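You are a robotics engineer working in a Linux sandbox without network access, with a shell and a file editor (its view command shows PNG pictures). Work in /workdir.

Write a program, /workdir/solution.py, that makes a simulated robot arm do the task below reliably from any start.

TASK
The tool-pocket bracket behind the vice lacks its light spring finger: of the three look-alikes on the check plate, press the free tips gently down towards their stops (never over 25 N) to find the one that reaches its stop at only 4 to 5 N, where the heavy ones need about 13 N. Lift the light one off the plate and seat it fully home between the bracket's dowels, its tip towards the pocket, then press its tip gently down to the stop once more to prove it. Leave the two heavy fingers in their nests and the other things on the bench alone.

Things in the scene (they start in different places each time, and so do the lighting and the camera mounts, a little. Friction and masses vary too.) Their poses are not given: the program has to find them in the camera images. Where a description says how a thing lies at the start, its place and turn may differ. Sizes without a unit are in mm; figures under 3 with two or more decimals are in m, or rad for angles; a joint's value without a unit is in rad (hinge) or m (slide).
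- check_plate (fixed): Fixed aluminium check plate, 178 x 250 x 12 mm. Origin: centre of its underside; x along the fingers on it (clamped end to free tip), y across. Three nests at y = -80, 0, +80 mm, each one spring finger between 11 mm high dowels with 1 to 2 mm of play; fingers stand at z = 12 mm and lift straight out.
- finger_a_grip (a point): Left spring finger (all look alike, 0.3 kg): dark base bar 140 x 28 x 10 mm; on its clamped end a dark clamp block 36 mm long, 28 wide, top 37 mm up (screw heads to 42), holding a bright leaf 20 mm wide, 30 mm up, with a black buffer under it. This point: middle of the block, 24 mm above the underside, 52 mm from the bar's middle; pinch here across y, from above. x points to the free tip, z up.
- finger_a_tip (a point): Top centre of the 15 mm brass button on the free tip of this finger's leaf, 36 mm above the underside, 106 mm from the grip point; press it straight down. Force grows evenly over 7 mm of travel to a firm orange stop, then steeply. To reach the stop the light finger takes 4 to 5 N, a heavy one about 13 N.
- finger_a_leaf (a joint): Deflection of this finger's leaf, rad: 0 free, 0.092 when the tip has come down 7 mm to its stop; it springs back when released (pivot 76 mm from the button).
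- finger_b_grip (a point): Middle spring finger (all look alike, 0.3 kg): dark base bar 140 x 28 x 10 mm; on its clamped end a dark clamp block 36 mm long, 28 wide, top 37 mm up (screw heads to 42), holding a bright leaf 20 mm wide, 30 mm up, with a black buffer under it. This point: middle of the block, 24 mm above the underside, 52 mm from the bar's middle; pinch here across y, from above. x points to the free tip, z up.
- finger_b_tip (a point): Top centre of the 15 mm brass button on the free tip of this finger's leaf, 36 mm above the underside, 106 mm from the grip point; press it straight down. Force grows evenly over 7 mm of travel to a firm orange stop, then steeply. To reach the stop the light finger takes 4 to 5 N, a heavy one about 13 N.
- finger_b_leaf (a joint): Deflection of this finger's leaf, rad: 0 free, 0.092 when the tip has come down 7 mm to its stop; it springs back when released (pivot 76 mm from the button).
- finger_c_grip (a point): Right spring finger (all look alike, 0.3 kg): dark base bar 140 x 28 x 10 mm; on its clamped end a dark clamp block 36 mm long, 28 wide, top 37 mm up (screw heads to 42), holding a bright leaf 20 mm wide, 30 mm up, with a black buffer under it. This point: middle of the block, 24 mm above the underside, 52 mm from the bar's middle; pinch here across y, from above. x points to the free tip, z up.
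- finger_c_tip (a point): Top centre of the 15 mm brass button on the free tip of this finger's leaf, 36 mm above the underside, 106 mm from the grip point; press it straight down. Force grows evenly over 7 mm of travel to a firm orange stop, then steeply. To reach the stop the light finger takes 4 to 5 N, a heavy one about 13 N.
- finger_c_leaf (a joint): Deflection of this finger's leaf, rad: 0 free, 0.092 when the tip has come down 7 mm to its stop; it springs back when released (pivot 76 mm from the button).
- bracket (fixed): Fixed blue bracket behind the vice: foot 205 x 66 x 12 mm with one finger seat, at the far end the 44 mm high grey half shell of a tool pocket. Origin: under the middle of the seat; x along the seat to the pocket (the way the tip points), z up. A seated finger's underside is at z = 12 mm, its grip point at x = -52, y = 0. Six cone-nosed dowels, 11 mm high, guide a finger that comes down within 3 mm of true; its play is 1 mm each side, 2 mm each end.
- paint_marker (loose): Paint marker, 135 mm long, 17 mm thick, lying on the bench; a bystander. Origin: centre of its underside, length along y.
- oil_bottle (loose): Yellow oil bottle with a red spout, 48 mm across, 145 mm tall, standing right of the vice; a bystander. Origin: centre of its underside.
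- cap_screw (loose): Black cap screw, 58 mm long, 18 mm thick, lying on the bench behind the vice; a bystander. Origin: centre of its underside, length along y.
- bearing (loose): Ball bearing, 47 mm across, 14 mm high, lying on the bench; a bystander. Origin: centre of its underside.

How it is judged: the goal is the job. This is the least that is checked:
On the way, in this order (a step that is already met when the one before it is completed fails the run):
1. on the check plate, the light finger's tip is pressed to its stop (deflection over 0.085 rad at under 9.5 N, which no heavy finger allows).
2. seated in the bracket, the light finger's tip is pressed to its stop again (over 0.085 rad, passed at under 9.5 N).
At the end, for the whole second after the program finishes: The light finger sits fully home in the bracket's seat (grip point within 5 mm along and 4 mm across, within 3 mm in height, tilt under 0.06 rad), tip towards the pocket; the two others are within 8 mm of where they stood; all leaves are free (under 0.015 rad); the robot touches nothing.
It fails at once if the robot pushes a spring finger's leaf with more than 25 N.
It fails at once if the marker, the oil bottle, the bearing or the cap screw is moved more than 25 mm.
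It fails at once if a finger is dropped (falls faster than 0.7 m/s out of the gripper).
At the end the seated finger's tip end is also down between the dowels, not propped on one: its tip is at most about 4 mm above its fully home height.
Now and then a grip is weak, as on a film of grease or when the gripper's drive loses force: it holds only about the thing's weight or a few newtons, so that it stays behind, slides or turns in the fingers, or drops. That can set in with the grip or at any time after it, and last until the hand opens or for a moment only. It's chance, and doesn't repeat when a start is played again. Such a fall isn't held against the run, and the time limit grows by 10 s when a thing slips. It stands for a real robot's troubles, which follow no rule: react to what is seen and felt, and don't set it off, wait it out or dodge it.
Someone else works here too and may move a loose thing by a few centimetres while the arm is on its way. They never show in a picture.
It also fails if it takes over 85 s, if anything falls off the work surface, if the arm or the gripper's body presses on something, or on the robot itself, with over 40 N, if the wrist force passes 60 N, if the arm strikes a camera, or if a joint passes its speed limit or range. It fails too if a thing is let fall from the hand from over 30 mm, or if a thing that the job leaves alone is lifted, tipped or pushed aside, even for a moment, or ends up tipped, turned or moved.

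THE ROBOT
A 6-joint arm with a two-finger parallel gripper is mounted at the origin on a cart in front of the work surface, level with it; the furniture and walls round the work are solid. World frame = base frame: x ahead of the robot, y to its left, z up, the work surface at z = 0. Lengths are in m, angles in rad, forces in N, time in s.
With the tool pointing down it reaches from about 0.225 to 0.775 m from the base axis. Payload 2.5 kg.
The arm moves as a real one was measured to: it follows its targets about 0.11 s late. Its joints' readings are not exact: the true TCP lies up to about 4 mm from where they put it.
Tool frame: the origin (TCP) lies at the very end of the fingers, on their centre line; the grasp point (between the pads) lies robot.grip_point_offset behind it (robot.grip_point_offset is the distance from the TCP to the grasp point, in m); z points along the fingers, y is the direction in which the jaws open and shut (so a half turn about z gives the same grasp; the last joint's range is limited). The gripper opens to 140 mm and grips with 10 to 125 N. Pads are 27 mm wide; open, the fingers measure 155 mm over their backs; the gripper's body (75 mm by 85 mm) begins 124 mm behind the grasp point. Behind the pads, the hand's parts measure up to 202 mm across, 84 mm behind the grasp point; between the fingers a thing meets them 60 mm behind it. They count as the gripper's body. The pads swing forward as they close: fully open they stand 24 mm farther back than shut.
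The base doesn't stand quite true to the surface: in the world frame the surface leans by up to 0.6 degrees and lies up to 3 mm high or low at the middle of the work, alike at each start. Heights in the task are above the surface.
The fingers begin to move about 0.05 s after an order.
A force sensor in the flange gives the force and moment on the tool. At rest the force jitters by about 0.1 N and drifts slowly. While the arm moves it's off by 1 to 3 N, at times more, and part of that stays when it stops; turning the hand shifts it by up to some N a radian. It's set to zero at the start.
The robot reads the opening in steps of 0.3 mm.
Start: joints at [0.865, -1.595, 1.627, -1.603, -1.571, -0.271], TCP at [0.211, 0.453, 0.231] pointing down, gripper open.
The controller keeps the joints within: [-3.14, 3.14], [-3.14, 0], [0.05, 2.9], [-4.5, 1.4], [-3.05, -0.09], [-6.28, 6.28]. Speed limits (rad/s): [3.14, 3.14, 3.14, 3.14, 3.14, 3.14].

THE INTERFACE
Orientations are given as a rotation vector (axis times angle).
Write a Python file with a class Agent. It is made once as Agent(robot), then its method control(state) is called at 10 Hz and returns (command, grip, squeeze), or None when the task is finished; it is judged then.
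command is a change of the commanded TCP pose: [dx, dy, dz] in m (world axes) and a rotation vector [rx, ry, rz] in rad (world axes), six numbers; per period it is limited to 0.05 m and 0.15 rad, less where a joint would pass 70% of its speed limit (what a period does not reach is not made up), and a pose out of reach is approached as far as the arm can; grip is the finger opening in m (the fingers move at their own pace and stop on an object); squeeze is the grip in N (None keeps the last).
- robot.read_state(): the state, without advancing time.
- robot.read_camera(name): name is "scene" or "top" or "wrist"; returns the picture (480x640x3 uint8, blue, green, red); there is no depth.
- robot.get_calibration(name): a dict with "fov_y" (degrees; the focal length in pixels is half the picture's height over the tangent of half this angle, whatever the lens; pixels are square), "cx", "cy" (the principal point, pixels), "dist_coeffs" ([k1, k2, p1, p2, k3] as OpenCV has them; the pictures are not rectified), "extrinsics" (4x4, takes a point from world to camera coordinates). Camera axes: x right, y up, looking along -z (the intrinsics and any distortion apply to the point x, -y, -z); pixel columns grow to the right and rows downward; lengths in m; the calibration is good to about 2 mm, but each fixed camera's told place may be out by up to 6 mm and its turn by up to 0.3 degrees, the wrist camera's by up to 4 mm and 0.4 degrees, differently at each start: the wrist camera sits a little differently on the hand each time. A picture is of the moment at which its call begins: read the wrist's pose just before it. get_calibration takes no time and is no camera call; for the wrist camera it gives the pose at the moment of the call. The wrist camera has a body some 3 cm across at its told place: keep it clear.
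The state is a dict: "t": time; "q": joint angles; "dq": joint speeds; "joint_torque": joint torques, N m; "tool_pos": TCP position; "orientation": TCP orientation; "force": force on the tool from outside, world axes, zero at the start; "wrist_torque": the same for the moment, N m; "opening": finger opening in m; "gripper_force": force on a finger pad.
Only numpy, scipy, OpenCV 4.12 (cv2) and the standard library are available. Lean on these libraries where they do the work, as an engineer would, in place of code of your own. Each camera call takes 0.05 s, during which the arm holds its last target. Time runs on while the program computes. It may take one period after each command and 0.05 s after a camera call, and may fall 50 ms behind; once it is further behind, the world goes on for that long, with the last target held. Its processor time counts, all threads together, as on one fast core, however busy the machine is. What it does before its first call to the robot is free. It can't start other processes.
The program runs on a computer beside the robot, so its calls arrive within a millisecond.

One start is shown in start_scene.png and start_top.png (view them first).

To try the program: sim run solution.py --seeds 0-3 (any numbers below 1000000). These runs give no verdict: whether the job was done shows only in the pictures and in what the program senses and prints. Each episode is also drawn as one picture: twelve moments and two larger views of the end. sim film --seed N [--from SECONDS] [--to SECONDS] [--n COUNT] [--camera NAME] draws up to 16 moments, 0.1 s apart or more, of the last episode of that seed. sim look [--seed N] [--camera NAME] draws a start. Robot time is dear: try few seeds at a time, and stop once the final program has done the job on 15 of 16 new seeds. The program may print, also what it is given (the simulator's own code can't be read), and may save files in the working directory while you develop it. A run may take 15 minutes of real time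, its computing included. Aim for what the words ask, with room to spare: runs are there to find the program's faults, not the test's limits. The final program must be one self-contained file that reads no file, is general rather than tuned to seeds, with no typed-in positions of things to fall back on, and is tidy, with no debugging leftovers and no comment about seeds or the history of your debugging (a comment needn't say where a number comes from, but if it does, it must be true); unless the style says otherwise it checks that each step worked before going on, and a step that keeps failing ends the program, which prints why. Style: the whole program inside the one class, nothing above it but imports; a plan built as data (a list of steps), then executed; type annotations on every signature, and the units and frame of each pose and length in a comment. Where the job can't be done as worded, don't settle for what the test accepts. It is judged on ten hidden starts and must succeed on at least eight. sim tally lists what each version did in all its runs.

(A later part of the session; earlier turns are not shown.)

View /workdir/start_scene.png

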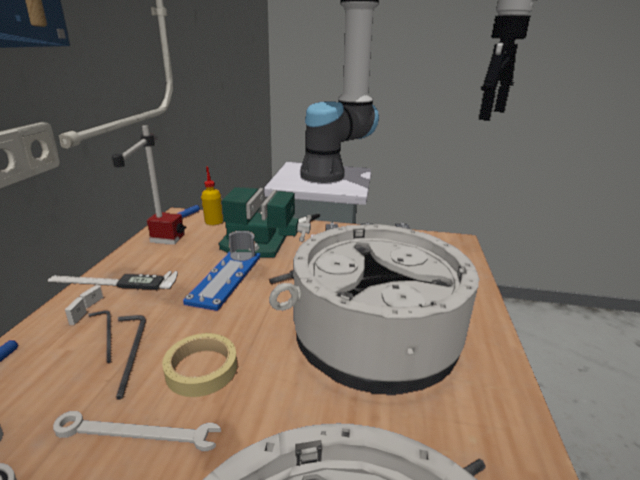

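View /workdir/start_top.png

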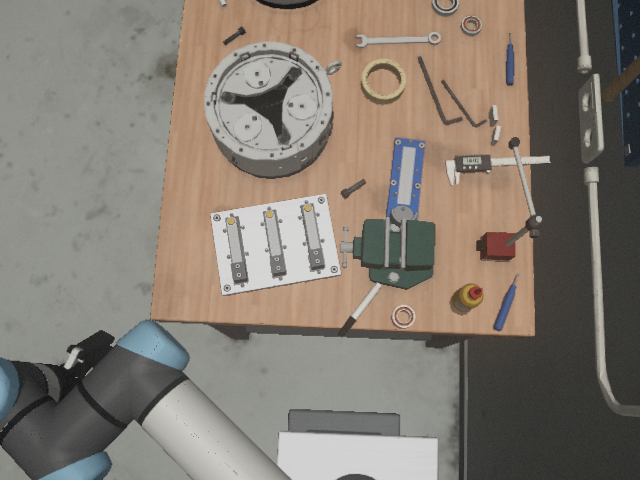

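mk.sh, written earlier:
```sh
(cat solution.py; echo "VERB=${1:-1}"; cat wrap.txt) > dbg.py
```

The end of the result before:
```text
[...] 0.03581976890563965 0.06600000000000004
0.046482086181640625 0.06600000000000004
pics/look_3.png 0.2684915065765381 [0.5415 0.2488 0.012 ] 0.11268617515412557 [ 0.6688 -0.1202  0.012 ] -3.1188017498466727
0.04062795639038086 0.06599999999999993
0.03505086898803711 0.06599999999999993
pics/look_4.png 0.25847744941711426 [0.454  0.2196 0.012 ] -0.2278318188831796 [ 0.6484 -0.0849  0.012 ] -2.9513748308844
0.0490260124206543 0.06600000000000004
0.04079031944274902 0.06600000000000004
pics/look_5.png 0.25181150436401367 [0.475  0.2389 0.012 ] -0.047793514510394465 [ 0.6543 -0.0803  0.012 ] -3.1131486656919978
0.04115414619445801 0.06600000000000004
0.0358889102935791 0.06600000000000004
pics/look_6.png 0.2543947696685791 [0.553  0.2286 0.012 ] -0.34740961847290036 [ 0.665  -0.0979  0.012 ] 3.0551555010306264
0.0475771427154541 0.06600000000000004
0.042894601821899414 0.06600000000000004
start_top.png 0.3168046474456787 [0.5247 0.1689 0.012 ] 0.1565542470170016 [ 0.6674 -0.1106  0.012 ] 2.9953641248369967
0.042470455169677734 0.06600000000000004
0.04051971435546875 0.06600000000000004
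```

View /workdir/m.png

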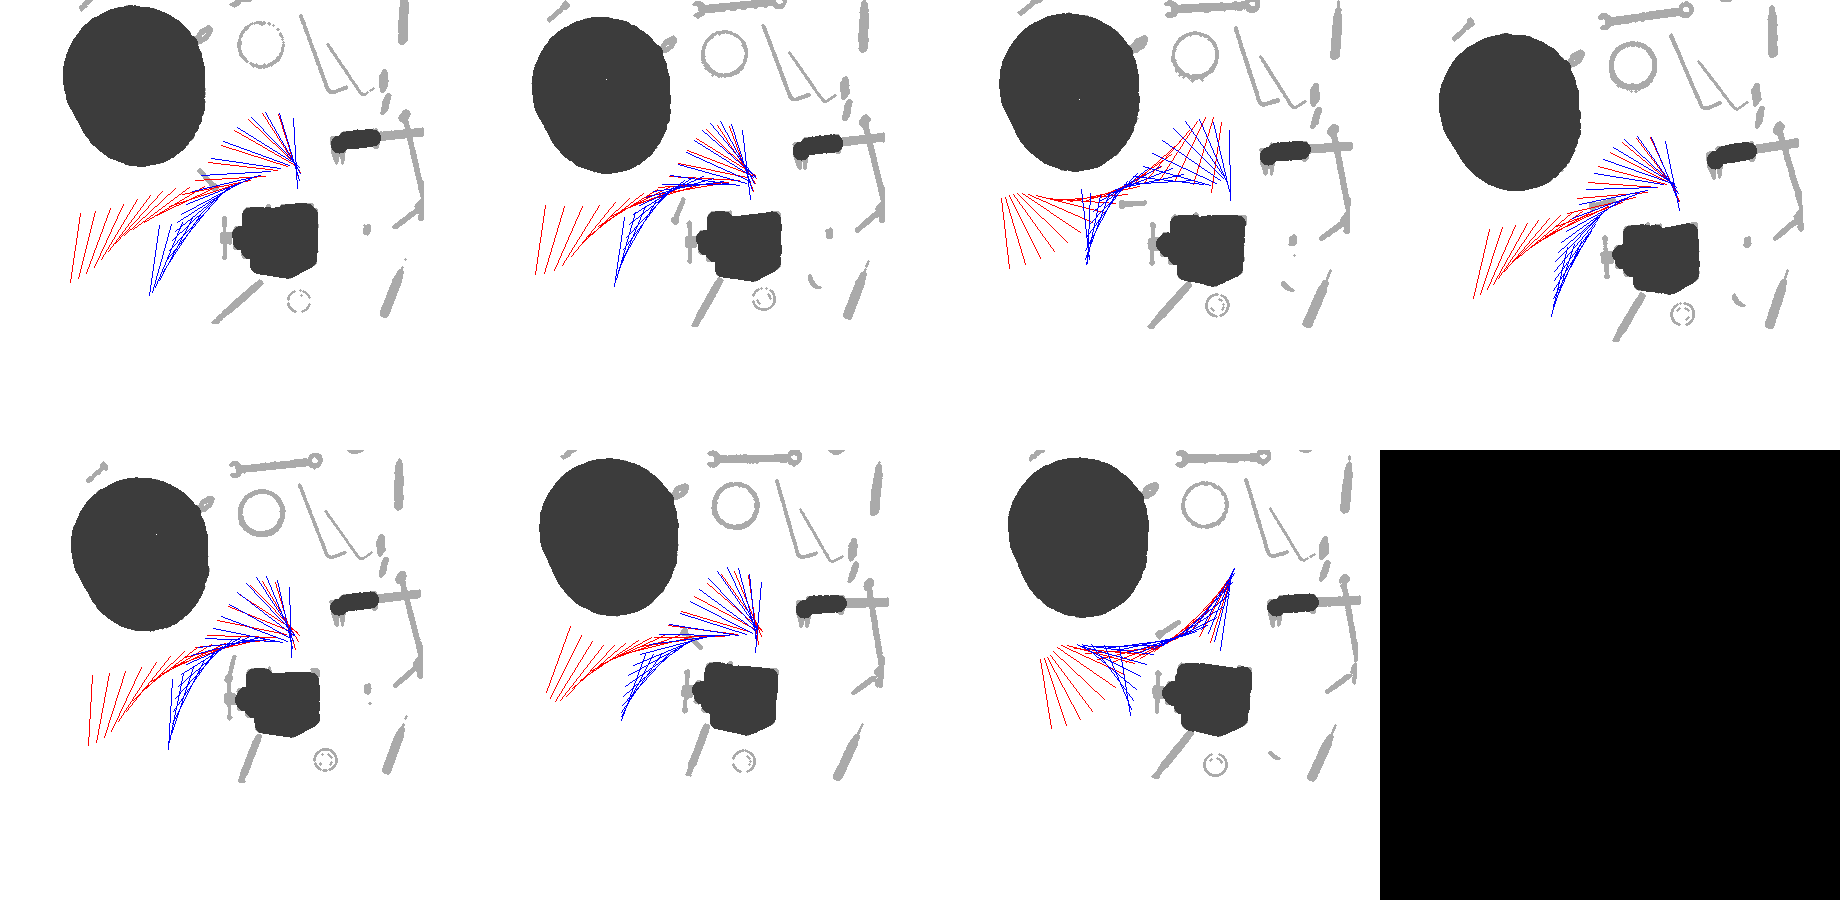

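```bash
cd /workdir; sh mk.sh; sim run dbg.py --seeds 1
```

```text
seed 1: stopped at 84.08 s: the program stopped with an error, or used up its computing time (84.08 s, 0.18 s of it while the program computed)
  peaks (forces smoothed over 0.04 s; joint_speed as a share of its limit): {'wrist_N': 11.83, 'joint_speed': 0.45}
  printed:
    Traceback (most recent call last):
      File "/workdir/dbg.py", line 727, in control
        pickle.dump(s.L,open('d/%s.pkl'%s.tag,'wb'))
        ~~~~~~~~~~~^^^^^^^^^^^^^^^^^^^^^^^^^^^^^^^^^
    OSError: [Errno 27] File too large
    tag 242707
    >> 0.0 find the plate and the bracket
    >> 0.1 survey the plate
       fit 3 n 24 rms 0.05 cpu 0.13 [array([ 5.73, -5.53, -7.39, -0.02,  0.63,  2.74]), array([ 6.34, -5.45, -6.59, -0.  ,  0.41,  4.29]), array([ 6.55, -5.35, -5.59, -0.  ,  0.11,  5.49])] [ 1.93 -2.66  0.76 -1.2   0.57 -1.53] 
    >> 5.0 test finger a
    finger a: 2.4 N to its stop
    >> 9.5 test finger b
    finger b: 8.4 N to its stop
    >> 13.9 test finger c
    finger c: 5.2 N to its stop
    >> 18.7 choose the light finger
    18.7 s: 'choose the light finger' failed: 2 fingers feel light
    >> 18.7 test finger a
    finger a: 2.6 N to its stop
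    >> 22.8 test finger b
    finger b: 11.3 N to its stop
    >> 26.9 test finger c
    finger c: 4.9 N to its stop
    >> 31.4 choose the light finger
    31.4 s: 'choose the light finger' failed: 2 fingers feel light
    >> 31.4 test finger a
    finger a: 15.5 N to its stop
    >> 35.6 test finger b
    finger b: 12.0 N to its stop
    >> 39.3 test finger c
    finger c: 3.8 N to its stop
    >> 44.0 choose the light finger
    >> 44.1 find the light finger
       fit 3 n 9 rms 0.23 cpu 0.01 [array([-0.29, -0.02, -0.16,  0.02,  7.62, -0.35])]  
    >> 46.4 grip it
       fit 3 n 3 rms 0.07 cpu 0.02 [array([ 0.75, -0.27, -0.11, -0.01, -0.34,  0.61])]  [51.63 -0.15 -8.43 -0.37  1.09 -0.05]
    >> 48.3 carry it to the bracket
       path cpu 0.02 h 0.060
    >> 54.5 seat it
       fit 3 n 3 rms 0.03 cpu 0.01 [array([ 0.09, -0.02, -0.07, -0.01, -0.14, -0.57])]  [52.37 -0.42 -8.54 -0.38  0.76  0.57]
    54.5 s: 'seat it' failed: too few buttons and screws are in view
    >> 57.7 find the light finger
       fit 3 n 9 rms 0.26 cpu 0.02 [array([  0.85,  -0.11,  -0.28,  -0.18, -27.7 ,   1.24])]  
    >> 59.5 grip it
       fit 3 n 3 rms 0.28 cpu 0.02 [array([  0.6 ,  -3.89,  -0.98,  -0.01,  -0.69, -30.15])]  [52.21  1.88 -8.01  2.95 -0.26 -0.4 ]
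    >> 61.5 carry it to the bracket
       path cpu 0.01 h 0.060
    >> 63.4 seat it
       fit 3 n 3 rms 0.19 cpu 0.02 [array([-0.09,  0.8 , -0.42, -0.01, -0.26, 12.48])]  [ 52.8   -2.    -8.99   2.94  -0.9  -30.55]
    63.4 s: 'seat it' failed: too few buttons and screws are in view
    >> 66.5 find the light finger
       fit 3 n 9 rms 0.27 cpu 0.02 [array([  0.8 ,  -0.11,  -0.48,  -0.19, -25.81,   1.98])]  
    >> 68.4 grip it
       fit 3 n 3 rms 0.16 cpu 0.01 [array([  0.96,   0.09,  -0.33,  -0.04,  -0.3 , -18.56])]  [52.25  0.3  -8.39  0.29 -0.85  0.01]
    >> 70.3 carry it to the bracket
       path cpu 0.01 h 0.060
    >> 72.2 seat it
       fit 3 n 3 rms 0.24 cpu 0.01 [array([-0.02,  0.43, -0.42, -0.04, -0.11,  6.97])]  [ 53.22   0.4   -8.72   0.26  -1.14 -18.55]
    72.2 s: 'seat it' failed: too few buttons and screws are in view
    >> 75.4 find the light finger
       fit 3 n 9 rms 0.23 cpu 0.02 [array([  0.78,  -0.07,  -0.35,  -0.17, -24.98,   1.01])]  
    >> 77.2 grip it
       fit 3 n 3 rms 0.88 cpu 0.02 [array([  0.48,  -4.92,  -0.01,   0.  ,  -0.1 , -61.43])]  [52.35  1.24 -8.24  1.78 -0.8  -0.48]
    >> 79.1 carry it to the bracket
       path cpu 0.01 h 0.060
    >> 81.0 seat it
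       fit 3 n 3 rms 0.35 cpu 0.01 [array([-0.56,  0.62, -1.41, -0.01, -0.65,  8.93])]  [ 52.83  -3.69  -8.26   1.81  -0.84 -61.91]
    81.0 s: 'seat it' failed: too few buttons and screws are in view
    Giving up: 'seat it' keeps failing: too few buttons and screws are in view
    herr [ 4.61 -4.2  -2.8   2.77 -2.48 -2.76 -2.18 -1.57  0.06] seat [692.07 -90.98  12.  ] fin-seat [-0.75  0.49  6.98 -0.05  0.03  9.01]
seed 1 drawn, picture: /workdir/pics/film_3_1.png
1 run
```

```bash
cd /workdir; ls -la d; python3 - <<'E'
import pickletools,pickle,io
# salvage the state list from the truncated log
class U(pickle._Unpickler): pass
u=U(open('d/242707.pkl','rb'))
try: u.load()
except Exception as e: print(type(e))
def find(x):
    for m in u.metastack+[u.stack]:
        for o in m:
            if isinstance(o,list) and len(o)>50: print(len(o),type(o[0])); yield o
L=list(find(0)); pickle.dump(L[0],open('d/st1.pkl','wb'))
import numpy as np
np.set_printoptions(precision=2,suppress=True,linewidth=170)
for c,st,T,o in L[0]:
    if 5<st['t']<18.8: print(c[-1],'%.2f'%st['t'],'z %.2f cmd %.2f'%(st['tool_pos'][2]*1e3,T[2,3]*1e3),st['force'],st['wrist_torque'],st['joint_torque'][1:4])
E
```

View /workdir/pics/film_3_1.png

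```text
total 76356
drwxr-xr-x 2 agent agent     4096 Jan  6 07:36 .
drwxr-xr-x 4 agent agent     4096 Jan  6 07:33 ..
-rw-r--r-- 1 agent agent 67108864 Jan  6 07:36 242707.pkl
-rw-r--r-- 1 agent agent 11069391 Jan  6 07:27 p1.pkl
<class 'EOFError'>
791 <class 'tuple'>
a 5.03 z 141.98 cmd 138.82 [-3.87 -0.25  0.18] [ 0.01  0.02 -0.03] [-27.66 -22.95  -2.64]
a 5.18 z 141.45 cmd 129.78 [-4.71  0.22  1.25] [ 0.    0.09 -0.03] [-24.   -23.36  -2.75]
a 5.28 z 137.87 cmd 116.25 [-5.71  0.04  0.13] [ 0.01  0.18 -0.02] [-20.55 -23.83  -2.84]
a 5.38 z 129.30 cmd 100.29 [-5.67 -0.3  -0.19] [ 0.01  0.16 -0.02] [-22.7  -24.16  -2.81]
a 5.48 z 116.34 cmd 84.33 [-4.98  0.94  0.53] [ 0.01  0.1  -0.02] [-27.14 -24.24  -2.71]
a 5.58 z 100.91 cmd 70.80 [-4.1   0.55 -0.12] [ 0.01  0.03 -0.04] [-32.82 -23.8   -2.63]
a 5.68 z 85.32 cmd 61.75 [-3.8   0.79 -0.83] [ 0.01 -0.04 -0.03] [-38.82 -22.83  -2.57]
a 5.78 z 71.95 cmd 58.58 [-3.17  0.36 -1.26] [-0.   -0.09 -0.04] [-44.18 -21.54  -2.55]
a 5.88 z 62.91 cmd 53.58 [-3.69  0.81 -1.07] [ 0.02 -0.13 -0.02] [-48.01 -20.33  -2.56]
a 5.98 z 58.29 cmd 48.58 [-5.38 -0.27  0.22] [-0.   -0.07 -0.04] [-43.2  -18.67  -2.64]
a 6.08 z 53.50 cmd 48.58 [-3.18  0.02  0.88] [ 0.   -0.01 -0.02] [-41.38 -21.54  -2.67]
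a 6.18 z 49.48 cmd 48.58 [-4.55  0.28 -0.37] [ 0.01  0.03 -0.03] [-43.43 -23.94  -2.64]
a 6.28 z 48.62 cmd 48.58 [-4.88  0.64 -0.3 ] [ 0.01  0.03 -0.03] [-41.4  -22.31  -2.63]
a 6.38 z 48.57 cmd 48.58 [-5.09  0.71 -0.1 ] [ 0.01  0.03 -0.02] [-41.1  -22.06  -2.66]
a 6.48 z 48.58 cmd 47.98 [-4.8   0.69  0.08] [ 0.    0.02 -0.02] [-41.08 -22.05  -2.65]
a 6.58 z 48.47 cmd 47.38 [-4.98  0.54  0.27] [ 0.02  0.03 -0.02] [-40.78 -21.8   -2.66]
a 6.68 z 47.98 cmd 46.78 [-4.95  0.53  0.05] [ 0.01  0.02 -0.02] [-41.05 -21.99  -2.67]
a 6.78 z 47.39 cmd 46.18 [-4.72  0.57  0.22] [ 0.01  0.01 -0.03] [-41.11 -22.01  -2.65]
a 6.88 z 46.79 cmd 45.58 [-4.28  1.12  0.18] [ 0.    0.02 -0.02] [-41.1  -22.01  -2.66]
a 6.98 z 46.19 cmd 44.98 [-4.01  0.74  0.13] [ 0.01  0.01 -0.01] [-41.12 -21.99  -2.66]
a 7.08 z 45.59 cmd 44.38 [-3.92  0.4   0.73] [ 0.    0.02 -0.02] [-41.14 -21.98  -2.66]
a 7.18 z 44.98 cmd 43.78 [-4.52  0.26  0.  ] [ 0.01  0.02 -0.03] [-41.14 -21.97  -2.65]
a 7.28 z 44.39 cmd 43.18 [-4.02  0.07  0.26] [ 0.01  0.01 -0.02] [-41.16 -21.96  -2.64]
a 7.38 z 43.78 cmd 42.58 [-4.38  0.11  0.66] [ 0.    0.02 -0.03] [-41.17 -21.95  -2.65]
a 7.48 z 43.18 cmd 41.98 [-4.62  0.4   0.56] [ 0.01  0.02 -0.03] [-41.17 -21.94  -2.66]
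a 7.58 z 42.59 cmd 41.38 [-4.69  0.14  0.63] [ 0.01  0.01 -0.03] [-41.19 -21.92  -2.66]
a 7.68 z 41.98 cmd 40.78 [-4.13 -0.16  0.72] [ 0.    0.01 -0.03] [-41.22 -21.9   -2.65]
a 7.78 z 41.39 cmd 40.18 [-4.08 -0.13  0.73] [-0.    0.01 -0.03] [-41.22 -21.89  -2.65]
a 7.88 z 40.78 cmd 39.58 [-3.94  0.14  0.65] [ 0.    0.01 -0.03] [-41.23 -21.88  -2.65]
a 7.98 z 40.18 cmd 38.98 [-3.77 -0.25  0.95] [ 0.01  0.01 -0.03] [-41.25 -21.88  -2.65]
a 8.08 z 39.62 cmd 38.38 [-3.81 -0.09  1.69] [-0.04  0.03 -0.03] [-40.88 -21.62  -2.62]
a 8.18 z 39.10 cmd 37.78 [-3.63 -0.11  2.65] [-0.12  0.14 -0.02] [-40.19 -21.26  -2.64]
a 8.28 z 38.58 cmd 37.53 [-4.77 -0.1   3.58] [-0.18  0.22 -0.03] [-39.64 -20.99  -2.65]
a 8.38 z 38.13 cmd 37.28 [-4.8  -0.51  4.59] [-0.23  0.31 -0.03] [-39.29 -20.84  -2.63]
a 8.48 z 37.86 cmd 37.03 [-4.96 -0.56  4.62] [-0.27  0.37 -0.03] [-38.89 -20.64  -2.68]
a 8.58 z 37.65 cmd 36.78 [-5.24 -0.36  5.1 ] [-0.22  0.38 -0.02] [-38.62 -20.43  -2.63]
a 8.68 z 37.44 cmd 36.53 [-5.36 -0.4   5.52] [-0.23  0.4  -0.02] [-38.4  -20.29  -2.62]
a 8.78 z 37.22 cmd 36.28 [-5.5  -0.25  5.82] [-0.23  0.43 -0.02] [-38.16 -20.13  -2.61]
a 8.88 z 37.01 cmd 36.03 [-5.72 -0.43  6.58] [-0.23  0.46 -0.03] [-37.93 -19.99  -2.59]
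a 8.98 z 36.81 cmd 35.78 [-5.82 -0.12  6.65] [-0.23  0.49 -0.02] [-37.69 -19.84  -2.59]
a 9.08 z 36.58 cmd 35.78 [-5.63 -0.49  7.02] [-0.24  0.52 -0.03] [-37.45 -19.7   -2.57]
a 9.18 z 36.42 cmd 41.48 [-5.47 -0.73  7.52] [-0.25  0.54 -0.03] [-37.37 -19.68  -2.56]
a 9.28 z 37.40 cmd 52.88 [-4.58  0.68  4.45] [-0.04  0.18 -0.02] [-40.82 -21.89  -2.26]
a 9.38 z 42.64 cmd 58.58 [-5.21  0.06 -1.34] [ 0.01  0.04 -0.03] [-44.82 -24.92  -2.64]
b 9.48 z 51.79 cmd 59.10 [-3.73  0.36  0.02] [ 0.02  0.03 -0.03] [-38.78 -20.32  -2.64]
b 9.58 z 57.51 cmd 60.45 [-4.31  2.18  1.22] [ 0.13  0.   -0.02] [-40.3  -17.36  -2.71]
b 9.68 z 59.13 cmd 62.13 [-3.09  1.69  0.17] [ 0.2  -0.   -0.02] [-44.32 -17.79  -2.7 ]
b 9.78 z 60.49 cmd 63.49 [-4.15  0.25  0.79] [ 0.11  0.01 -0.03] [-41.38 -20.21  -2.67]
b 9.88 z 62.08 cmd 64.00 [-3.95 -0.02  0.13] [-0.05  0.03 -0.02] [-36.72 -23.09  -2.64]
b 9.98 z 63.39 cmd 57.00 [-4.06 -0.24 -0.66] [-0.16  0.06 -0.02] [-32.99 -25.23  -2.64]
b 10.08 z 62.72 cmd 50.00 [-2.87 -0.58  1.32] [-0.13  0.02 -0.02] [-30.18 -21.49  -2.71]
b 10.18 z 57.07 cmd 50.00 [-3.3   0.76  1.28] [-0.02  0.02 -0.02] [-35.11 -21.81  -2.69]
b 10.28 z 51.44 cmd 50.00 [-3.5  -0.23 -0.47] [-0.01  0.03 -0.03] [-39.24 -24.3   -2.58]
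b 10.38 z 50.11 cmd 50.00 [-3.74  0.21  0.25] [ 0.    0.01 -0.03] [-36.78 -22.08  -2.62]
b 10.48 z 50.00 cmd 50.00 [-3.94  0.35  0.68] [ 0.    0.02 -0.02] [-36.33 -21.71  -2.64]
b 10.58 z 50.00 cmd 50.00 [-3.76  0.18  0.51] [ 0.01  0.01 -0.03] [-36.29 -21.67  -2.67]
b 10.68 z 50.01 cmd 49.40 [-3.99  0.29  0.46] [ 0.01  0.01 -0.01] [-36.3  -21.66  -2.66]
b 10.78 z 49.89 cmd 48.80 [-3.74  0.83  0.36] [ 0.    0.02 -0.02] [-36.01 -21.42  -2.66]
b 10.88 z 49.40 cmd 48.20 [-3.21  0.25  0.58] [ 0.    0.01 -0.01] [-36.27 -21.62  -2.65]
b 10.98 z 48.81 cmd 47.60 [-3.64  0.45  0.45] [ 0.01  0.02 -0.02] [-36.32 -21.63  -2.66]
b 11.08 z 48.21 cmd 47.00 [-3.97  0.78  0.84] [ 0.    0.02 -0.01] [-36.34 -21.63  -2.66]
b 11.18 z 47.61 cmd 46.40 [-3.6   0.5   0.25] [ 0.01  0.01 -0.02] [-36.34 -21.59  -2.66]
b 11.28 z 47.01 cmd 45.80 [-3.61 -0.01  0.19] [ 0.01  0.02 -0.03] [-36.36 -21.59  -2.66]
b 11.38 z 46.41 cmd 45.20 [-3.28  0.23  0.34] [ 0.01  0.02 -0.02] [-36.37 -21.57  -2.65]
b 11.48 z 45.81 cmd 44.60 [-3.51 -0.06  0.39] [ 0.01  0.01 -0.02] [-36.39 -21.55  -2.65]
b 11.58 z 45.21 cmd 44.00 [-3.19  0.14  0.28] [ 0.01  0.01 -0.02] [-36.4  -21.55  -2.65]
b 11.68 z 44.61 cmd 43.40 [-3.75 -0.41 -0.18] [ 0.01  0.02 -0.02] [-36.4  -21.54  -2.66]
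b 11.78 z 44.01 cmd 42.80 [-3.67 -0.08 -0.45] [ 0.01  0.03 -0.03] [-36.43 -21.52  -2.66]
b 11.88 z 43.41 cmd 42.20 [-3.94 -0.04 -0.1 ] [ 0.    0.02 -0.03] [-36.44 -21.51  -2.66]
b 11.98 z 42.81 cmd 41.60 [-3.53 -0.52 -0.16] [ 0.01  0.02 -0.03] [-36.45 -21.51  -2.65]
b 12.08 z 42.21 cmd 41.00 [-3.57 -0.55 -0.07] [ 0.01  0.02 -0.05] [-36.47 -21.48  -2.65]
b 12.18 z 41.61 cmd 40.40 [-3.8  -0.28  0.06] [ 0.    0.02 -0.02] [-36.48 -21.47  -2.66]
b 12.28 z 41.01 cmd 39.80 [-3.82 -0.04  0.28] [ 0.01  0.01 -0.02] [-36.5  -21.45  -2.66]
b 12.38 z 40.44 cmd 39.20 [-3.98 -0.42  0.85] [-0.03  0.03 -0.03] [-36.13 -21.19  -2.62]
b 12.48 z 39.92 cmd 38.60 [-4.73 -0.3   2.77] [-0.1   0.14 -0.03] [-35.5  -20.83  -2.62]
b 12.58 z 39.39 cmd 38.35 [-4.65  0.08  3.4 ] [-0.14  0.24 -0.02] [-34.98 -20.54  -2.62]
b 12.68 z 38.93 cmd 38.10 [-5.04 -0.12  4.73] [-0.18  0.31 -0.01] [-34.68 -20.4   -2.63]
b 12.78 z 38.66 cmd 37.85 [-5.69 -0.02  5.13] [-0.2   0.39 -0.03] [-34.31 -20.19  -2.65]
b 12.88 z 38.43 cmd 37.60 [-5.35 -0.26  5.46] [-0.23  0.43 -0.02] [-34.09 -20.08  -2.66]
b 12.98 z 38.21 cmd 37.35 [-5.24 -0.29  5.54] [-0.2   0.46 -0.02] [-33.84 -19.89  -2.62]
b 13.08 z 38.00 cmd 37.10 [-5.62 -0.08  6.23] [-0.2   0.46 -0.02] [-33.65 -19.76  -2.61]
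b 13.18 z 37.78 cmd 36.85 [-5.63 -0.17  6.56] [-0.2   0.5  -0.03] [-33.42 -19.61  -2.6 ]
b 13.28 z 37.57 cmd 36.60 [-5.51  0.05  7.06] [-0.18  0.53 -0.02] [-33.2  -19.48  -2.59]
b 13.38 z 37.35 cmd 36.35 [-5.69  0.17  7.47] [-0.2   0.56 -0.02] [-33.   -19.35  -2.58]
b 13.48 z 37.13 cmd 36.35 [-5.72 -0.36  7.87] [-0.19  0.58 -0.01] [-32.78 -19.2   -2.56]
b 13.58 z 36.96 cmd 43.27 [-6.09 -0.28  8.17] [-0.2   0.6  -0.02] [-32.72 -19.17  -2.55]
b 13.68 z 38.19 cmd 57.09 [-3.87  0.31  4.25] [ 0.    0.13 -0.02] [-36.78 -21.8   -2.16]
b 13.78 z 44.65 cmd 64.00 [-4.12 -0.08 -1.67] [ 0.02  0.04 -0.02] [-40.55 -25.04  -2.6 ]
c 13.88 z 55.76 cmd 63.90 [-3.64 -0.26  0.28] [ 0.03  0.02 -0.02] [-33.55 -19.68  -2.64]
c 13.98 z 62.56 cmd 63.63 [-3.87  1.64  1.32] [ 0.12  0.01 -0.03] [-34.21 -16.78  -2.72]
c 14.08 z 63.75 cmd 63.29 [-2.92  2.02  0.51] [ 0.2  -0.   -0.01] [-38.18 -17.82  -2.71]
c 14.18 z 63.60 cmd 63.02 [-1.32  0.55  1.26] [ 0.11  0.01 -0.02] [-36.03 -20.15  -2.66]
c 14.28 z 63.32 cmd 62.92 [-5.24  0.1   0.39] [-0.03  0.04 -0.03] [-32.53 -22.75  -2.63]
c 14.38 z 63.09 cmd 55.92 [-4.86 -0.95  0.31] [-0.17  0.06 -0.03] [-29.89 -24.6   -2.65]
c 14.48 z 61.72 cmd 48.92 [-4.9   0.19  0.04] [-0.13  0.04 -0.03] [-26.99 -20.92  -2.73]
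c 14.58 z 55.95 cmd 48.92 [-4.25  1.07  0.11] [-0.02  0.02 -0.02] [-31.13 -21.44  -2.68]
c 14.68 z 50.36 cmd 48.92 [-3.94  0.53 -0.36] [-0.    0.03 -0.02] [-35.12 -23.9   -2.57]
c 14.78 z 49.03 cmd 48.92 [-3.82  0.12  0.5 ] [ 0.01  0.   -0.02] [-32.7  -21.74  -2.62]
c 14.88 z 48.92 cmd 48.92 [-3.76  0.54  0.37] [ 0.02  0.02 -0.03] [-32.26 -21.37  -2.64]
c 14.98 z 48.91 cmd 48.92 [-3.84  0.79  0.45] [ 0.01  0.02 -0.01] [-32.21 -21.33  -2.65]
c 15.08 z 48.92 cmd 48.32 [-3.97  0.24  0.49] [ 0.    0.01 -0.02] [-32.21 -21.34  -2.65]
c 15.18 z 48.80 cmd 47.72 [-3.94  0.4   0.23] [ 0.    0.02 -0.02] [-31.94 -21.09  -2.65]
c 15.28 z 48.31 cmd 47.12 [-4.12  0.5  -0.28] [ 0.01  0.03 -0.01] [-32.18 -21.28  -2.65]
c 15.38 z 47.72 cmd 46.52 [-3.56  0.12  0.23] [ 0.01  0.01 -0.02] [-32.23 -21.3   -2.65]
c 15.48 z 47.13 cmd 45.92 [-3.83  0.09  0.22] [ 0.    0.03 -0.02] [-32.25 -21.29  -2.66]
c 15.58 z 46.52 cmd 45.32 [-4.3  -0.32 -0.18] [ 0.01  0.02 -0.03] [-32.27 -21.27  -2.66]
c 15.68 z 45.93 cmd 44.72 [-4.27  0.48 -0.27] [ 0.01  0.03 -0.02] [-32.28 -21.26  -2.65]
c 15.78 z 45.33 cmd 44.12 [-4.61  0.36 -0.52] [ 0.01  0.04 -0.02] [-32.3  -21.24  -2.65]
c 15.88 z 44.73 cmd 43.52 [-4.76  0.36 -0.06] [ 0.01  0.04 -0.02] [-32.31 -21.23  -2.65]
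c 15.98 z 44.12 cmd 42.92 [-4.78  0.35 -0.01] [ 0.01  0.03 -0.03] [-32.32 -21.21  -2.64]
c 16.08 z 43.52 cmd 42.32 [-4.75 -0.14  0.08] [ 0.02  0.03 -0.04] [-32.35 -21.19  -2.65]
c 16.18 z 42.92 cmd 41.72 [-4.84  0.38  0.27] [ 0.02  0.03 -0.04] [-32.35 -21.17  -2.65]
c 16.28 z 42.32 cmd 41.12 [-4.66  0.21  0.01] [ 0.    0.01 -0.03] [-32.37 -21.16  -2.65]
c 16.38 z 41.73 cmd 40.52 [-4.43 -0.05  0.55] [-0.    0.03 -0.03] [-32.34 -21.1   -2.63]
c 16.48 z 41.16 cmd 39.92 [-4.84 -0.39  1.14] [-0.03  0.05 -0.04] [-32.01 -20.83  -2.6 ]
c 16.58 z 40.60 cmd 39.32 [-4.63  0.01  1.39] [-0.05  0.06 -0.04] [-31.8  -20.65  -2.56]
c 16.68 z 40.04 cmd 38.72 [-4.75  0.1   2.29] [-0.07  0.05 -0.03] [-31.6  -20.48  -2.53]
c 16.78 z 39.47 cmd 38.12 [-5.03 -0.16  2.38] [-0.08  0.08 -0.04] [-31.39 -20.32  -2.53]
c 16.88 z 38.90 cmd 37.52 [-4.72 -0.26  2.73] [-0.1   0.12 -0.02] [-31.21 -20.17  -2.52]
c 16.98 z 38.33 cmd 37.27 [-5.14 -0.36  3.55] [-0.11  0.14 -0.03] [-30.99 -20.02  -2.5 ]
c 17.08 z 37.82 cmd 37.02 [-5.01 -0.4   3.71] [-0.13  0.16 -0.03] [-30.96 -20.    -2.49]
c 17.18 z 37.53 cmd 36.77 [-5.33  0.17  3.94] [-0.14  0.19 -0.02] [-30.76 -19.86  -2.5 ]
c 17.28 z 37.28 cmd 36.52 [-4.73  0.09  4.31] [-0.16  0.22 -0.03] [-30.65 -19.8   -2.52]
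c 17.38 z 37.04 cmd 36.27 [-5.03  0.36  3.85] [-0.15  0.24 -0.02] [-30.59 -19.75  -2.52]
c 17.48 z 36.81 cmd 36.02 [-5.02  0.13  4.35] [-0.17  0.27 -0.03] [-30.49 -19.7   -2.52]
c 17.58 z 36.56 cmd 35.77 [-4.78 -0.04  4.52] [-0.17  0.29 -0.03] [-30.41 -19.65  -2.52]
c 17.68 z 36.33 cmd 35.52 [-5.57  0.03  4.47] [-0.17  0.32 -0.02] [-30.32 -19.6   -2.54]
c 17.78 z 36.09 cmd 35.27 [-5.02  0.5   4.87] [-0.17  0.34 -0.02] [-30.23 -19.55  -2.55]
c 17.88 z 35.85 cmd 35.02 [-5.08  0.23  5.52] [-0.17  0.37 -0.01] [-30.17 -19.52  -2.55]
c 17.98 z 35.61 cmd 34.77 [-5.58  0.28  5.18] [-0.18  0.4  -0.02] [-30.08 -19.47  -2.57]
c 18.08 z 35.37 cmd 34.52 [-5.38  0.05  5.51] [-0.18  0.44 -0.02] [-29.99 -19.43  -2.57]
c 18.18 z 35.13 cmd 34.27 [-5.68 -0.02  6.08] [-0.2   0.47 -0.02] [-29.91 -19.4   -2.59]
c 18.28 z 34.91 cmd 34.27 [-5.97 -0.34  7.62] [-0.23  0.63 -0.02] [-29.27 -19.08  -2.63]
c 18.38 z 34.81 cmd 41.43 [-6.31  0.3   8.34] [-0.13  0.66 -0.02] [-28.77 -18.73  -2.55]
c 18.48 z 36.07 cmd 55.75 [-4.1  0.2  3.8] [-0.01 -0.13 -0.03] [-33.69 -21.64  -1.96]
c 18.58 z 42.94 cmd 62.92 [-4.23  0.54 -1.8 ] [ 0.01  0.05 -0.02] [-36.51 -24.72  -2.59]
a 18.68 z 54.37 cmd 62.81 [-3.6  -0.2   0.66] [ 0.02  0.03 -0.02] [-29.44 -19.32  -2.66]
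a 18.78 z 61.38 cmd 62.51 [-4.99  0.13  0.59] [-0.06  0.04 -0.02] [-27.14 -19.73  -2.74]
```

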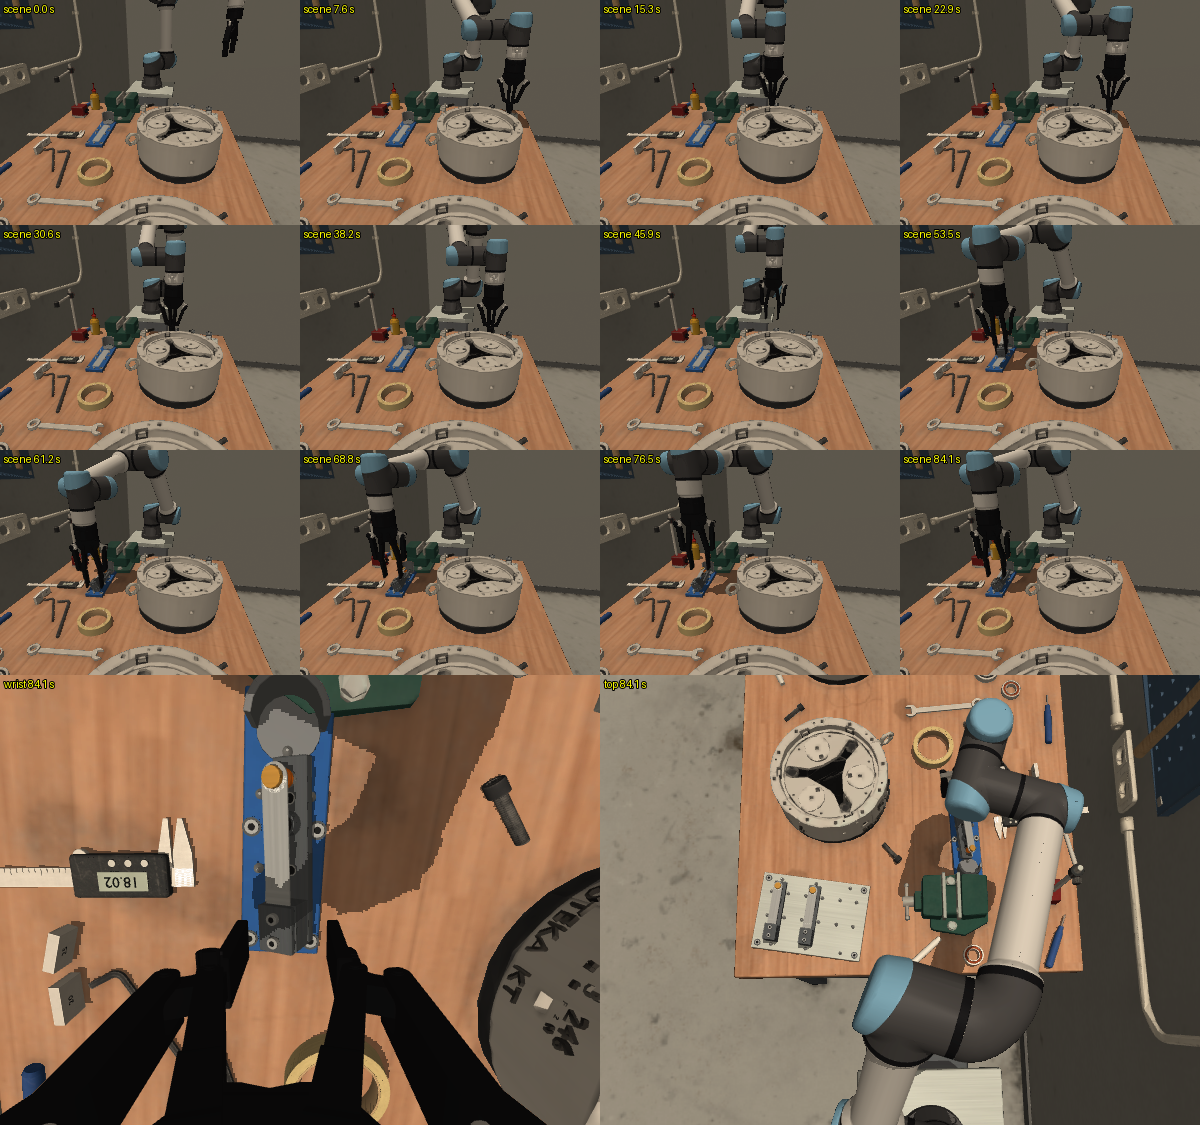

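```bash
cd /workdir; python3 - <<'E'
import pickle,numpy as np
np.set_printoptions(precision=2,suppress=True,linewidth=170)
L=pickle.load(open('d/st1.pkl','rb'))
for c,st,T,o in L:
    if 47<st['t']<58 or 60.8<st['t']<62.5 or 78.5<st['t']<80: print(c[:5],'%.2f'%st['t'],'z %.2f cmd %.2f'%(st['tool_pos'][2]*1e3,T[2,3]*1e3),st['force'],st['wrist_torque'],'%.1f %.1f'%(st['opening']*1e3,st['gripper_force']))
E
rm d/242707.pkl
```

```text
grip  47.03 z 49.39 cmd 41.84 [-4.39  0.55  0.71] [ 0.01 -0.   -0.03] 51.9 0.0
grip  47.13 z 45.64 cmd 38.09 [-4.24  0.57  0.31] [ 0.   -0.01 -0.02] 51.9 0.0
grip  47.23 z 41.89 cmd 34.34 [-3.93  0.04  0.27] [ 0.01  0.01 -0.03] 51.9 0.0
grip  47.33 z 38.13 cmd 30.59 [-4.38  0.08  0.63] [ 0.01  0.01 -0.03] 51.9 0.0
grip  47.43 z 34.39 cmd 26.84 [-4.02 -0.54  1.11] [-0.    0.   -0.03] 51.9 0.0
grip  47.53 z 30.64 cmd 23.09 [-3.69  0.16  1.07] [-0.    0.01 -0.03] 51.9 0.0
grip  47.63 z 26.89 cmd 19.34 [-3.87 -0.23  0.2 ] [ 0.01  0.01 -0.02] 51.9 0.0
grip  47.73 z 23.14 cmd 15.59 [-3.87  1.05  0.78] [ 0.01 -0.01 -0.02] 51.9 0.0
grip  47.83 z 19.38 cmd 15.59 [-3.86  0.56  1.23] [ 0.    0.   -0.02] 51.9 0.0
grip  47.93 z 16.34 cmd 15.59 [-3.29  0.27  0.14] [ 0.01 -0.01 -0.02] 51.9 0.0
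grip  48.03 z 15.66 cmd 15.59 [-3.54  0.47  0.9 ] [ 0.   -0.   -0.02] 51.9 0.0
grip  48.13 z 15.59 cmd 15.59 [-3.45  0.54  0.43] [ 0.   -0.   -0.02] 42.0 0.0
grip  48.23 z 15.98 cmd 15.59 [-3.46  1.1   3.9 ] [ 0.08  0.06 -0.01] 25.1 70.0
carry 48.33 z 15.96 cmd 20.66 [-3.37  1.15  6.01] [ 0.08  0.06 -0.01] 25.1 70.1
carry 48.48 z 16.55 cmd 33.95 [-3.73  0.15 -4.43] [-0.    0.19 -0.02] 25.1 69.3
carry 48.63 z 22.49 cmd 50.37 [-5.62  0.13 -6.29] [ 0.02  0.27 -0.03] 25.1 69.3
carry 48.78 z 35.85 cmd 63.65 [-3.27  0.05 -6.56] [ 0.    0.29 -0.04] 25.1 69.3
carry 48.93 z 51.50 cmd 68.73 [-3.91  0.33 -5.55] [ 0.01  0.29 -0.03] 25.1 69.3
carry 49.08 z 63.45 cmd 68.73 [-4.31 -0.33 -3.83] [ 0.03  0.26 -0.03] 25.1 69.4
carry 49.23 z 68.06 cmd 68.73 [-3.75  0.74 -3.95] [ 0.03  0.25 -0.01] 25.1 69.4
carry 49.38 z 68.36 cmd 68.73 [-3.9   0.59 -4.84] [ 0.07  0.27 -0.02] 25.1 69.3
carry 49.53 z 68.35 cmd 68.73 [-3.39  0.5  -4.38] [ 0.09  0.26 -0.02] 25.1 69.3
carry 49.68 z 68.36 cmd 68.73 [-4.64  0.08 -4.5 ] [ 0.1   0.26 -0.01] 25.1 69.3
carry 49.83 z 68.36 cmd 68.73 [-4.53  0.42 -4.23] [ 0.13  0.28 -0.02] 25.1 69.3
carry 49.98 z 68.35 cmd 68.73 [-5.58  0.97 -3.96] [ 0.16  0.32 -0.02] 25.1 69.3
carry 50.13 z 68.33 cmd 68.73 [-5.49  1.   -4.41] [ 0.19  0.36 -0.03] 25.1 69.3
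carry 50.28 z 68.34 cmd 68.73 [-6.29  2.35 -3.92] [ 0.23  0.43 -0.02] 25.1 69.3
carry 50.43 z 68.37 cmd 68.73 [-6.67  2.85 -3.31] [ 0.28  0.56 -0.04] 25.1 69.3
carry 50.58 z 68.43 cmd 68.73 [-7.46  2.61 -4.48] [ 0.32  0.69 -0.05] 25.1 69.3
carry 50.73 z 68.46 cmd 68.73 [-8.35  1.87 -4.5 ] [ 0.35  0.71 -0.06] 25.1 69.3
carry 50.88 z 68.39 cmd 68.73 [-6.73  4.19 -3.03] [ 0.36  0.54 -0.05] 25.1 69.3
carry 51.03 z 68.31 cmd 68.73 [-8.7   3.57 -3.89] [ 0.38  0.42 -0.06] 25.1 69.3
carry 51.18 z 68.27 cmd 68.73 [-7.16  5.08 -5.05] [ 0.4   0.4  -0.07] 25.1 69.3
carry 51.33 z 68.29 cmd 68.73 [-7.37  4.99 -3.9 ] [ 0.43  0.41 -0.1 ] 25.1 69.3
carry 51.48 z 68.29 cmd 68.73 [-7.3   5.23 -3.27] [ 0.45  0.39 -0.09] 25.1 69.3
carry 51.63 z 68.29 cmd 68.73 [-6.46  5.31 -3.28] [ 0.44  0.37 -0.09] 25.1 69.3
carry 51.78 z 68.27 cmd 68.73 [-7.04  7.9  -4.6 ] [ 0.46  0.33 -0.12] 25.1 69.3
carry 51.93 z 68.26 cmd 68.73 [-7.69  6.61 -4.9 ] [ 0.47  0.28 -0.13] 25.1 69.3
carry 52.08 z 68.22 cmd 68.73 [-7.68  6.12 -4.82] [ 0.45  0.21 -0.12] 25.1 69.3
carry 52.23 z 68.19 cmd 68.73 [-5.27  6.64 -4.13] [ 0.44  0.13 -0.11] 25.1 69.3
carry 52.38 z 68.17 cmd 68.73 [-4.61  8.09 -3.54] [ 0.42  0.09 -0.12] 25.1 69.3
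carry 52.53 z 68.12 cmd 68.73 [-3.65  7.41 -3.72] [ 0.41 -0.05 -0.12] 25.1 69.3
carry 52.68 z 68.15 cmd 68.73 [-4.43  7.17 -3.94] [ 0.36 -0.04 -0.12] 25.1 69.3
carry 52.83 z 68.10 cmd 68.73 [-2.52  8.73 -4.5 ] [ 0.34 -0.18 -0.13] 25.1 69.3
carry 52.98 z 68.13 cmd 68.73 [-1.62  8.61 -3.97] [ 0.31 -0.15 -0.12] 25.1 69.3
carry 53.13 z 68.14 cmd 68.73 [-1.88  8.88 -3.72] [ 0.27 -0.24 -0.12] 25.1 69.3
carry 53.28 z 68.15 cmd 68.73 [-1.35  7.79 -3.35] [ 0.24 -0.22 -0.11] 25.1 69.3
carry 53.43 z 68.18 cmd 68.73 [-1.92  7.62 -3.77] [ 0.21 -0.24 -0.11] 25.1 69.3
carry 53.58 z 68.12 cmd 68.73 [-1.06  7.38 -4.18] [ 0.19 -0.26 -0.12] 25.1 69.3
carry 53.73 z 68.15 cmd 68.73 [-0.5   7.66 -4.14] [ 0.14 -0.23 -0.1 ] 25.1 69.3
carry 53.88 z 68.21 cmd 68.73 [-0.77  6.25 -4.35] [ 0.12 -0.24 -0.1 ] 25.1 69.3
carry 54.03 z 68.21 cmd 68.73 [-0.63  6.86 -4.16] [ 0.09 -0.23 -0.11] 25.1 69.3
carry 54.18 z 68.21 cmd 68.73 [-0.18  6.69 -4.69] [ 0.07 -0.23 -0.11] 25.1 69.3
carry 54.33 z 68.21 cmd 68.73 [-0.15  6.78 -4.13] [ 0.04 -0.21 -0.1 ] 25.1 69.3
seat  54.48 z 68.21 cmd 68.73 [-0.36  6.66 -4.38] [ 0.04 -0.21 -0.1 ] 25.1 69.3
seat  54.68 z 68.20 cmd 66.79 [-0.35  6.46 -4.67] [ 0.04 -0.21 -0.1 ] 25.1 69.3
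seat  54.78 z 67.87 cmd 64.85 [-0.33  6.08 -3.93] [ 0.04 -0.22 -0.1 ] 25.1 69.3
seat  54.88 z 66.28 cmd 62.91 [-0.34  6.78 -4.27] [ 0.05 -0.19 -0.11] 25.1 69.3
seat  54.98 z 64.34 cmd 60.96 [-0.43  7.12 -4.73] [ 0.05 -0.21 -0.11] 25.1 69.3
seat  55.08 z 62.41 cmd 59.02 [-0.87  6.94 -4.12] [ 0.05 -0.21 -0.11] 25.1 69.3
seat  55.18 z 60.46 cmd 57.08 [-0.92  7.15 -4.22] [ 0.05 -0.2  -0.11] 25.1 69.3
seat  55.28 z 58.53 cmd 55.14 [-0.15  6.71 -3.83] [ 0.05 -0.21 -0.11] 25.1 69.3
seat  55.38 z 56.58 cmd 53.20 [-0.61  6.75 -3.73] [ 0.05 -0.21 -0.1 ] 25.1 69.3
seat  55.48 z 54.65 cmd 51.26 [-0.26  6.71 -4.09] [ 0.04 -0.2  -0.1 ] 25.1 69.3
seat  55.58 z 52.71 cmd 49.32 [ 0.04  6.71 -3.69] [ 0.04 -0.2  -0.11] 25.1 69.3
seat  55.68 z 50.76 cmd 47.38 [-0.32  6.99 -4.14] [ 0.06 -0.2  -0.11] 25.1 69.3
seat  55.78 z 48.82 cmd 45.44 [-0.28  6.33 -3.6 ] [ 0.05 -0.2  -0.11] 25.1 69.3
seat  55.88 z 46.89 cmd 43.50 [-0.97  6.75 -3.91] [ 0.04 -0.2  -0.1 ] 25.1 69.3
seat  55.98 z 44.94 cmd 41.56 [-0.59  6.47 -3.88] [ 0.05 -0.21 -0.11] 25.1 69.3
seat  56.08 z 43.01 cmd 39.62 [-0.38  6.88 -3.64] [ 0.04 -0.21 -0.11] 25.1 69.3
seat  56.18 z 41.06 cmd 37.68 [-0.86  6.88 -3.82] [ 0.05 -0.2  -0.1 ] 25.1 69.3
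seat  56.28 z 39.12 cmd 35.73 [-0.25  6.47 -4.21] [ 0.06 -0.2  -0.11] 25.1 69.3
seat  56.38 z 37.18 cmd 33.79 [-0.73  6.58 -3.7 ] [ 0.05 -0.2  -0.11] 25.1 69.3
seat  56.48 z 35.24 cmd 31.85 [-0.15  6.04 -4.14] [ 0.05 -0.2  -0.11] 25.1 69.3
seat  56.58 z 33.30 cmd 29.91 [ 0.15  6.09 -4.47] [ 0.04 -0.22 -0.1 ] 25.1 69.3
seat  56.68 z 31.36 cmd 27.97 [-0.44  5.97 -4.6 ] [ 0.04 -0.21 -0.1 ] 25.1 69.3
seat  56.78 z 29.42 cmd 26.03 [-0.41  6.23 -4.33] [ 0.05 -0.21 -0.1 ] 25.1 69.3
seat  56.88 z 27.86 cmd 27.86 [-1.3   6.67  5.03] [ 0.29  0.55 -0.12] 25.1 70.0
seat  56.98 z 27.37 cmd 27.86 [-2.59  7.11  7.03] [ 0.37  0.95 -0.12] 25.1 70.4
seat  57.08 z 27.74 cmd 27.86 [-0.46  6.06 -1.44] [-0.42 -0.09 -0.11] 35.3 1.4
seat  57.18 z 27.85 cmd 27.86 [-0.97  6.91  0.47] [ 0.04  0.03 -0.1 ] 51.9 0.0
seat  57.28 z 27.86 cmd 34.45 [-0.65  6.9   0.08] [ 0.05  0.01 -0.1 ] 51.9 0.0
seat  57.38 z 28.99 cmd 50.36 [-0.82  6.65  0.03] [ 0.05  0.02 -0.11] 51.9 0.0
seat  57.48 z 35.99 cmd 66.27 [-1.5   6.9  -0.71] [ 0.05  0.01 -0.1 ] 51.9 0.0
seat  57.58 z 50.19 cmd 72.86 [-0.83  6.45 -0.64] [ 0.04  0.   -0.1 ] 51.9 0.0
find  57.68 z 64.46 cmd 76.84 [0.59 6.13 1.44] [ 0.05 -0.   -0.1 ] 51.9 0.0
find  57.78 z 72.30 cmd 84.80 [-0.08  6.83  0.42] [ 0.04  0.04 -0.1 ] 51.9 0.0
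find  57.88 z 77.55 cmd 88.78 [-0.97  6.84 -0.45] [ 0.05  0.05 -0.11] 51.9 0.0
find  57.98 z 84.10 cmd 88.78 [-1.29  6.73  0.54] [ 0.05 -0.03 -0.1 ] 51.9 0.0
grip  60.83 z 26.56 cmd 18.98 [-0.62  6.94  0.84] [ 0.09 -0.05 -0.1 ] 51.9 0.1
grip  60.93 z 22.81 cmd 18.98 [-0.16  7.05  0.35] [ 0.09 -0.05 -0.1 ] 51.9 0.1
grip  61.03 z 19.71 cmd 18.98 [-0.57  6.86  0.13] [ 0.1  -0.04 -0.12] 51.9 0.1
grip  61.13 z 19.04 cmd 18.98 [-0.92  6.41  0.76] [ 0.09 -0.03 -0.11] 51.9 0.1
grip  61.23 z 18.99 cmd 18.98 [-0.62  7.32  0.23] [ 0.2  -0.11 -0.11] 42.0 0.2
grip  61.33 z 19.27 cmd 18.98 [-1.34  9.56  3.02] [ 1.32  0.08 -0.57] 26.4 69.7
grip  61.43 z 18.98 cmd 18.98 [-1.43 17.15  4.92] [ 3.57  0.31 -1.06] 25.1 73.3
carry 61.53 z 19.00 cmd 23.78 [-1.98 16.29  2.85] [ 3.71  0.32 -1.09] 25.1 72.9
carry 61.68 z 19.56 cmd 36.36 [-0.21 16.02 -4.7 ] [ 3.63 -0.37 -1.03] 25.1 72.0
carry 61.83 z 24.86 cmd 51.89 [-0.34  9.82 -3.52] [ 1.32  0.16 -0.51] 25.1 70.9
carry 61.98 z 37.93 cmd 64.47 [-0.48  6.48 -6.37] [ 0.07 -0.26 -0.11] 25.1 70.2
carry 62.13 z 52.85 cmd 69.27 [ 0.07  6.54 -5.69] [ 0.06 -0.24 -0.1 ] 25.1 70.2
carry 62.28 z 64.26 cmd 69.27 [-0.65  6.92 -4.32] [ 0.05 -0.21 -0.1 ] 25.1 70.3
carry 62.43 z 68.60 cmd 69.27 [-2.65  6.32 -5.38] [ 0.01  0.16 -0.09] 25.1 70.3
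grip  78.53 z 26.66 cmd 19.11 [-0.84  6.78  2.16] [ 0.19 -0.03 -0.1 ] 51.9 0.5
grip  78.63 z 22.95 cmd 19.11 [0.3  7.1  1.04] [ 0.07 -0.04 -0.11] 51.9 0.0
grip  78.73 z 19.83 cmd 19.11 [-0.26  6.86 -0.15] [ 0.1  -0.04 -0.11] 51.9 0.1
grip  78.83 z 19.16 cmd 19.11 [-0.75  6.82 -0.13] [ 0.1  -0.03 -0.11] 51.9 0.1
grip  78.93 z 19.12 cmd 19.11 [-0.63  6.42  0.27] [ 0.13 -0.05 -0.11] 42.0 0.1
grip  79.03 z 19.42 cmd 19.11 [-0.17 14.3   2.46] [ 2.6   0.02 -0.56] 26.1 65.9
carry 79.13 z 19.39 cmd 23.83 [-0.2  14.45  3.3 ] [ 2.55  0.12 -0.57] 26.1 65.9
carry 79.28 z 19.91 cmd 36.19 [ 0.47 14.26 -4.09] [ 2.43 -0.29 -0.56] 26.1 66.0
carry 79.43 z 24.92 cmd 51.45 [-0.36 11.11 -6.09] [ 1.4  -0.22 -0.44] 25.8 65.9
carry 79.58 z 37.72 cmd 63.81 [-0.84  6.23 -6.14] [ 0.08 -0.26 -0.11] 25.8 65.7
carry 79.73 z 52.38 cmd 68.53 [ 0.17  5.92 -4.55] [ 0.08 -0.23 -0.11] 25.8 65.8
carry 79.88 z 63.59 cmd 68.53 [-0.72  6.89 -3.64] [ 0.06 -0.19 -0.12] 25.8 65.8
```

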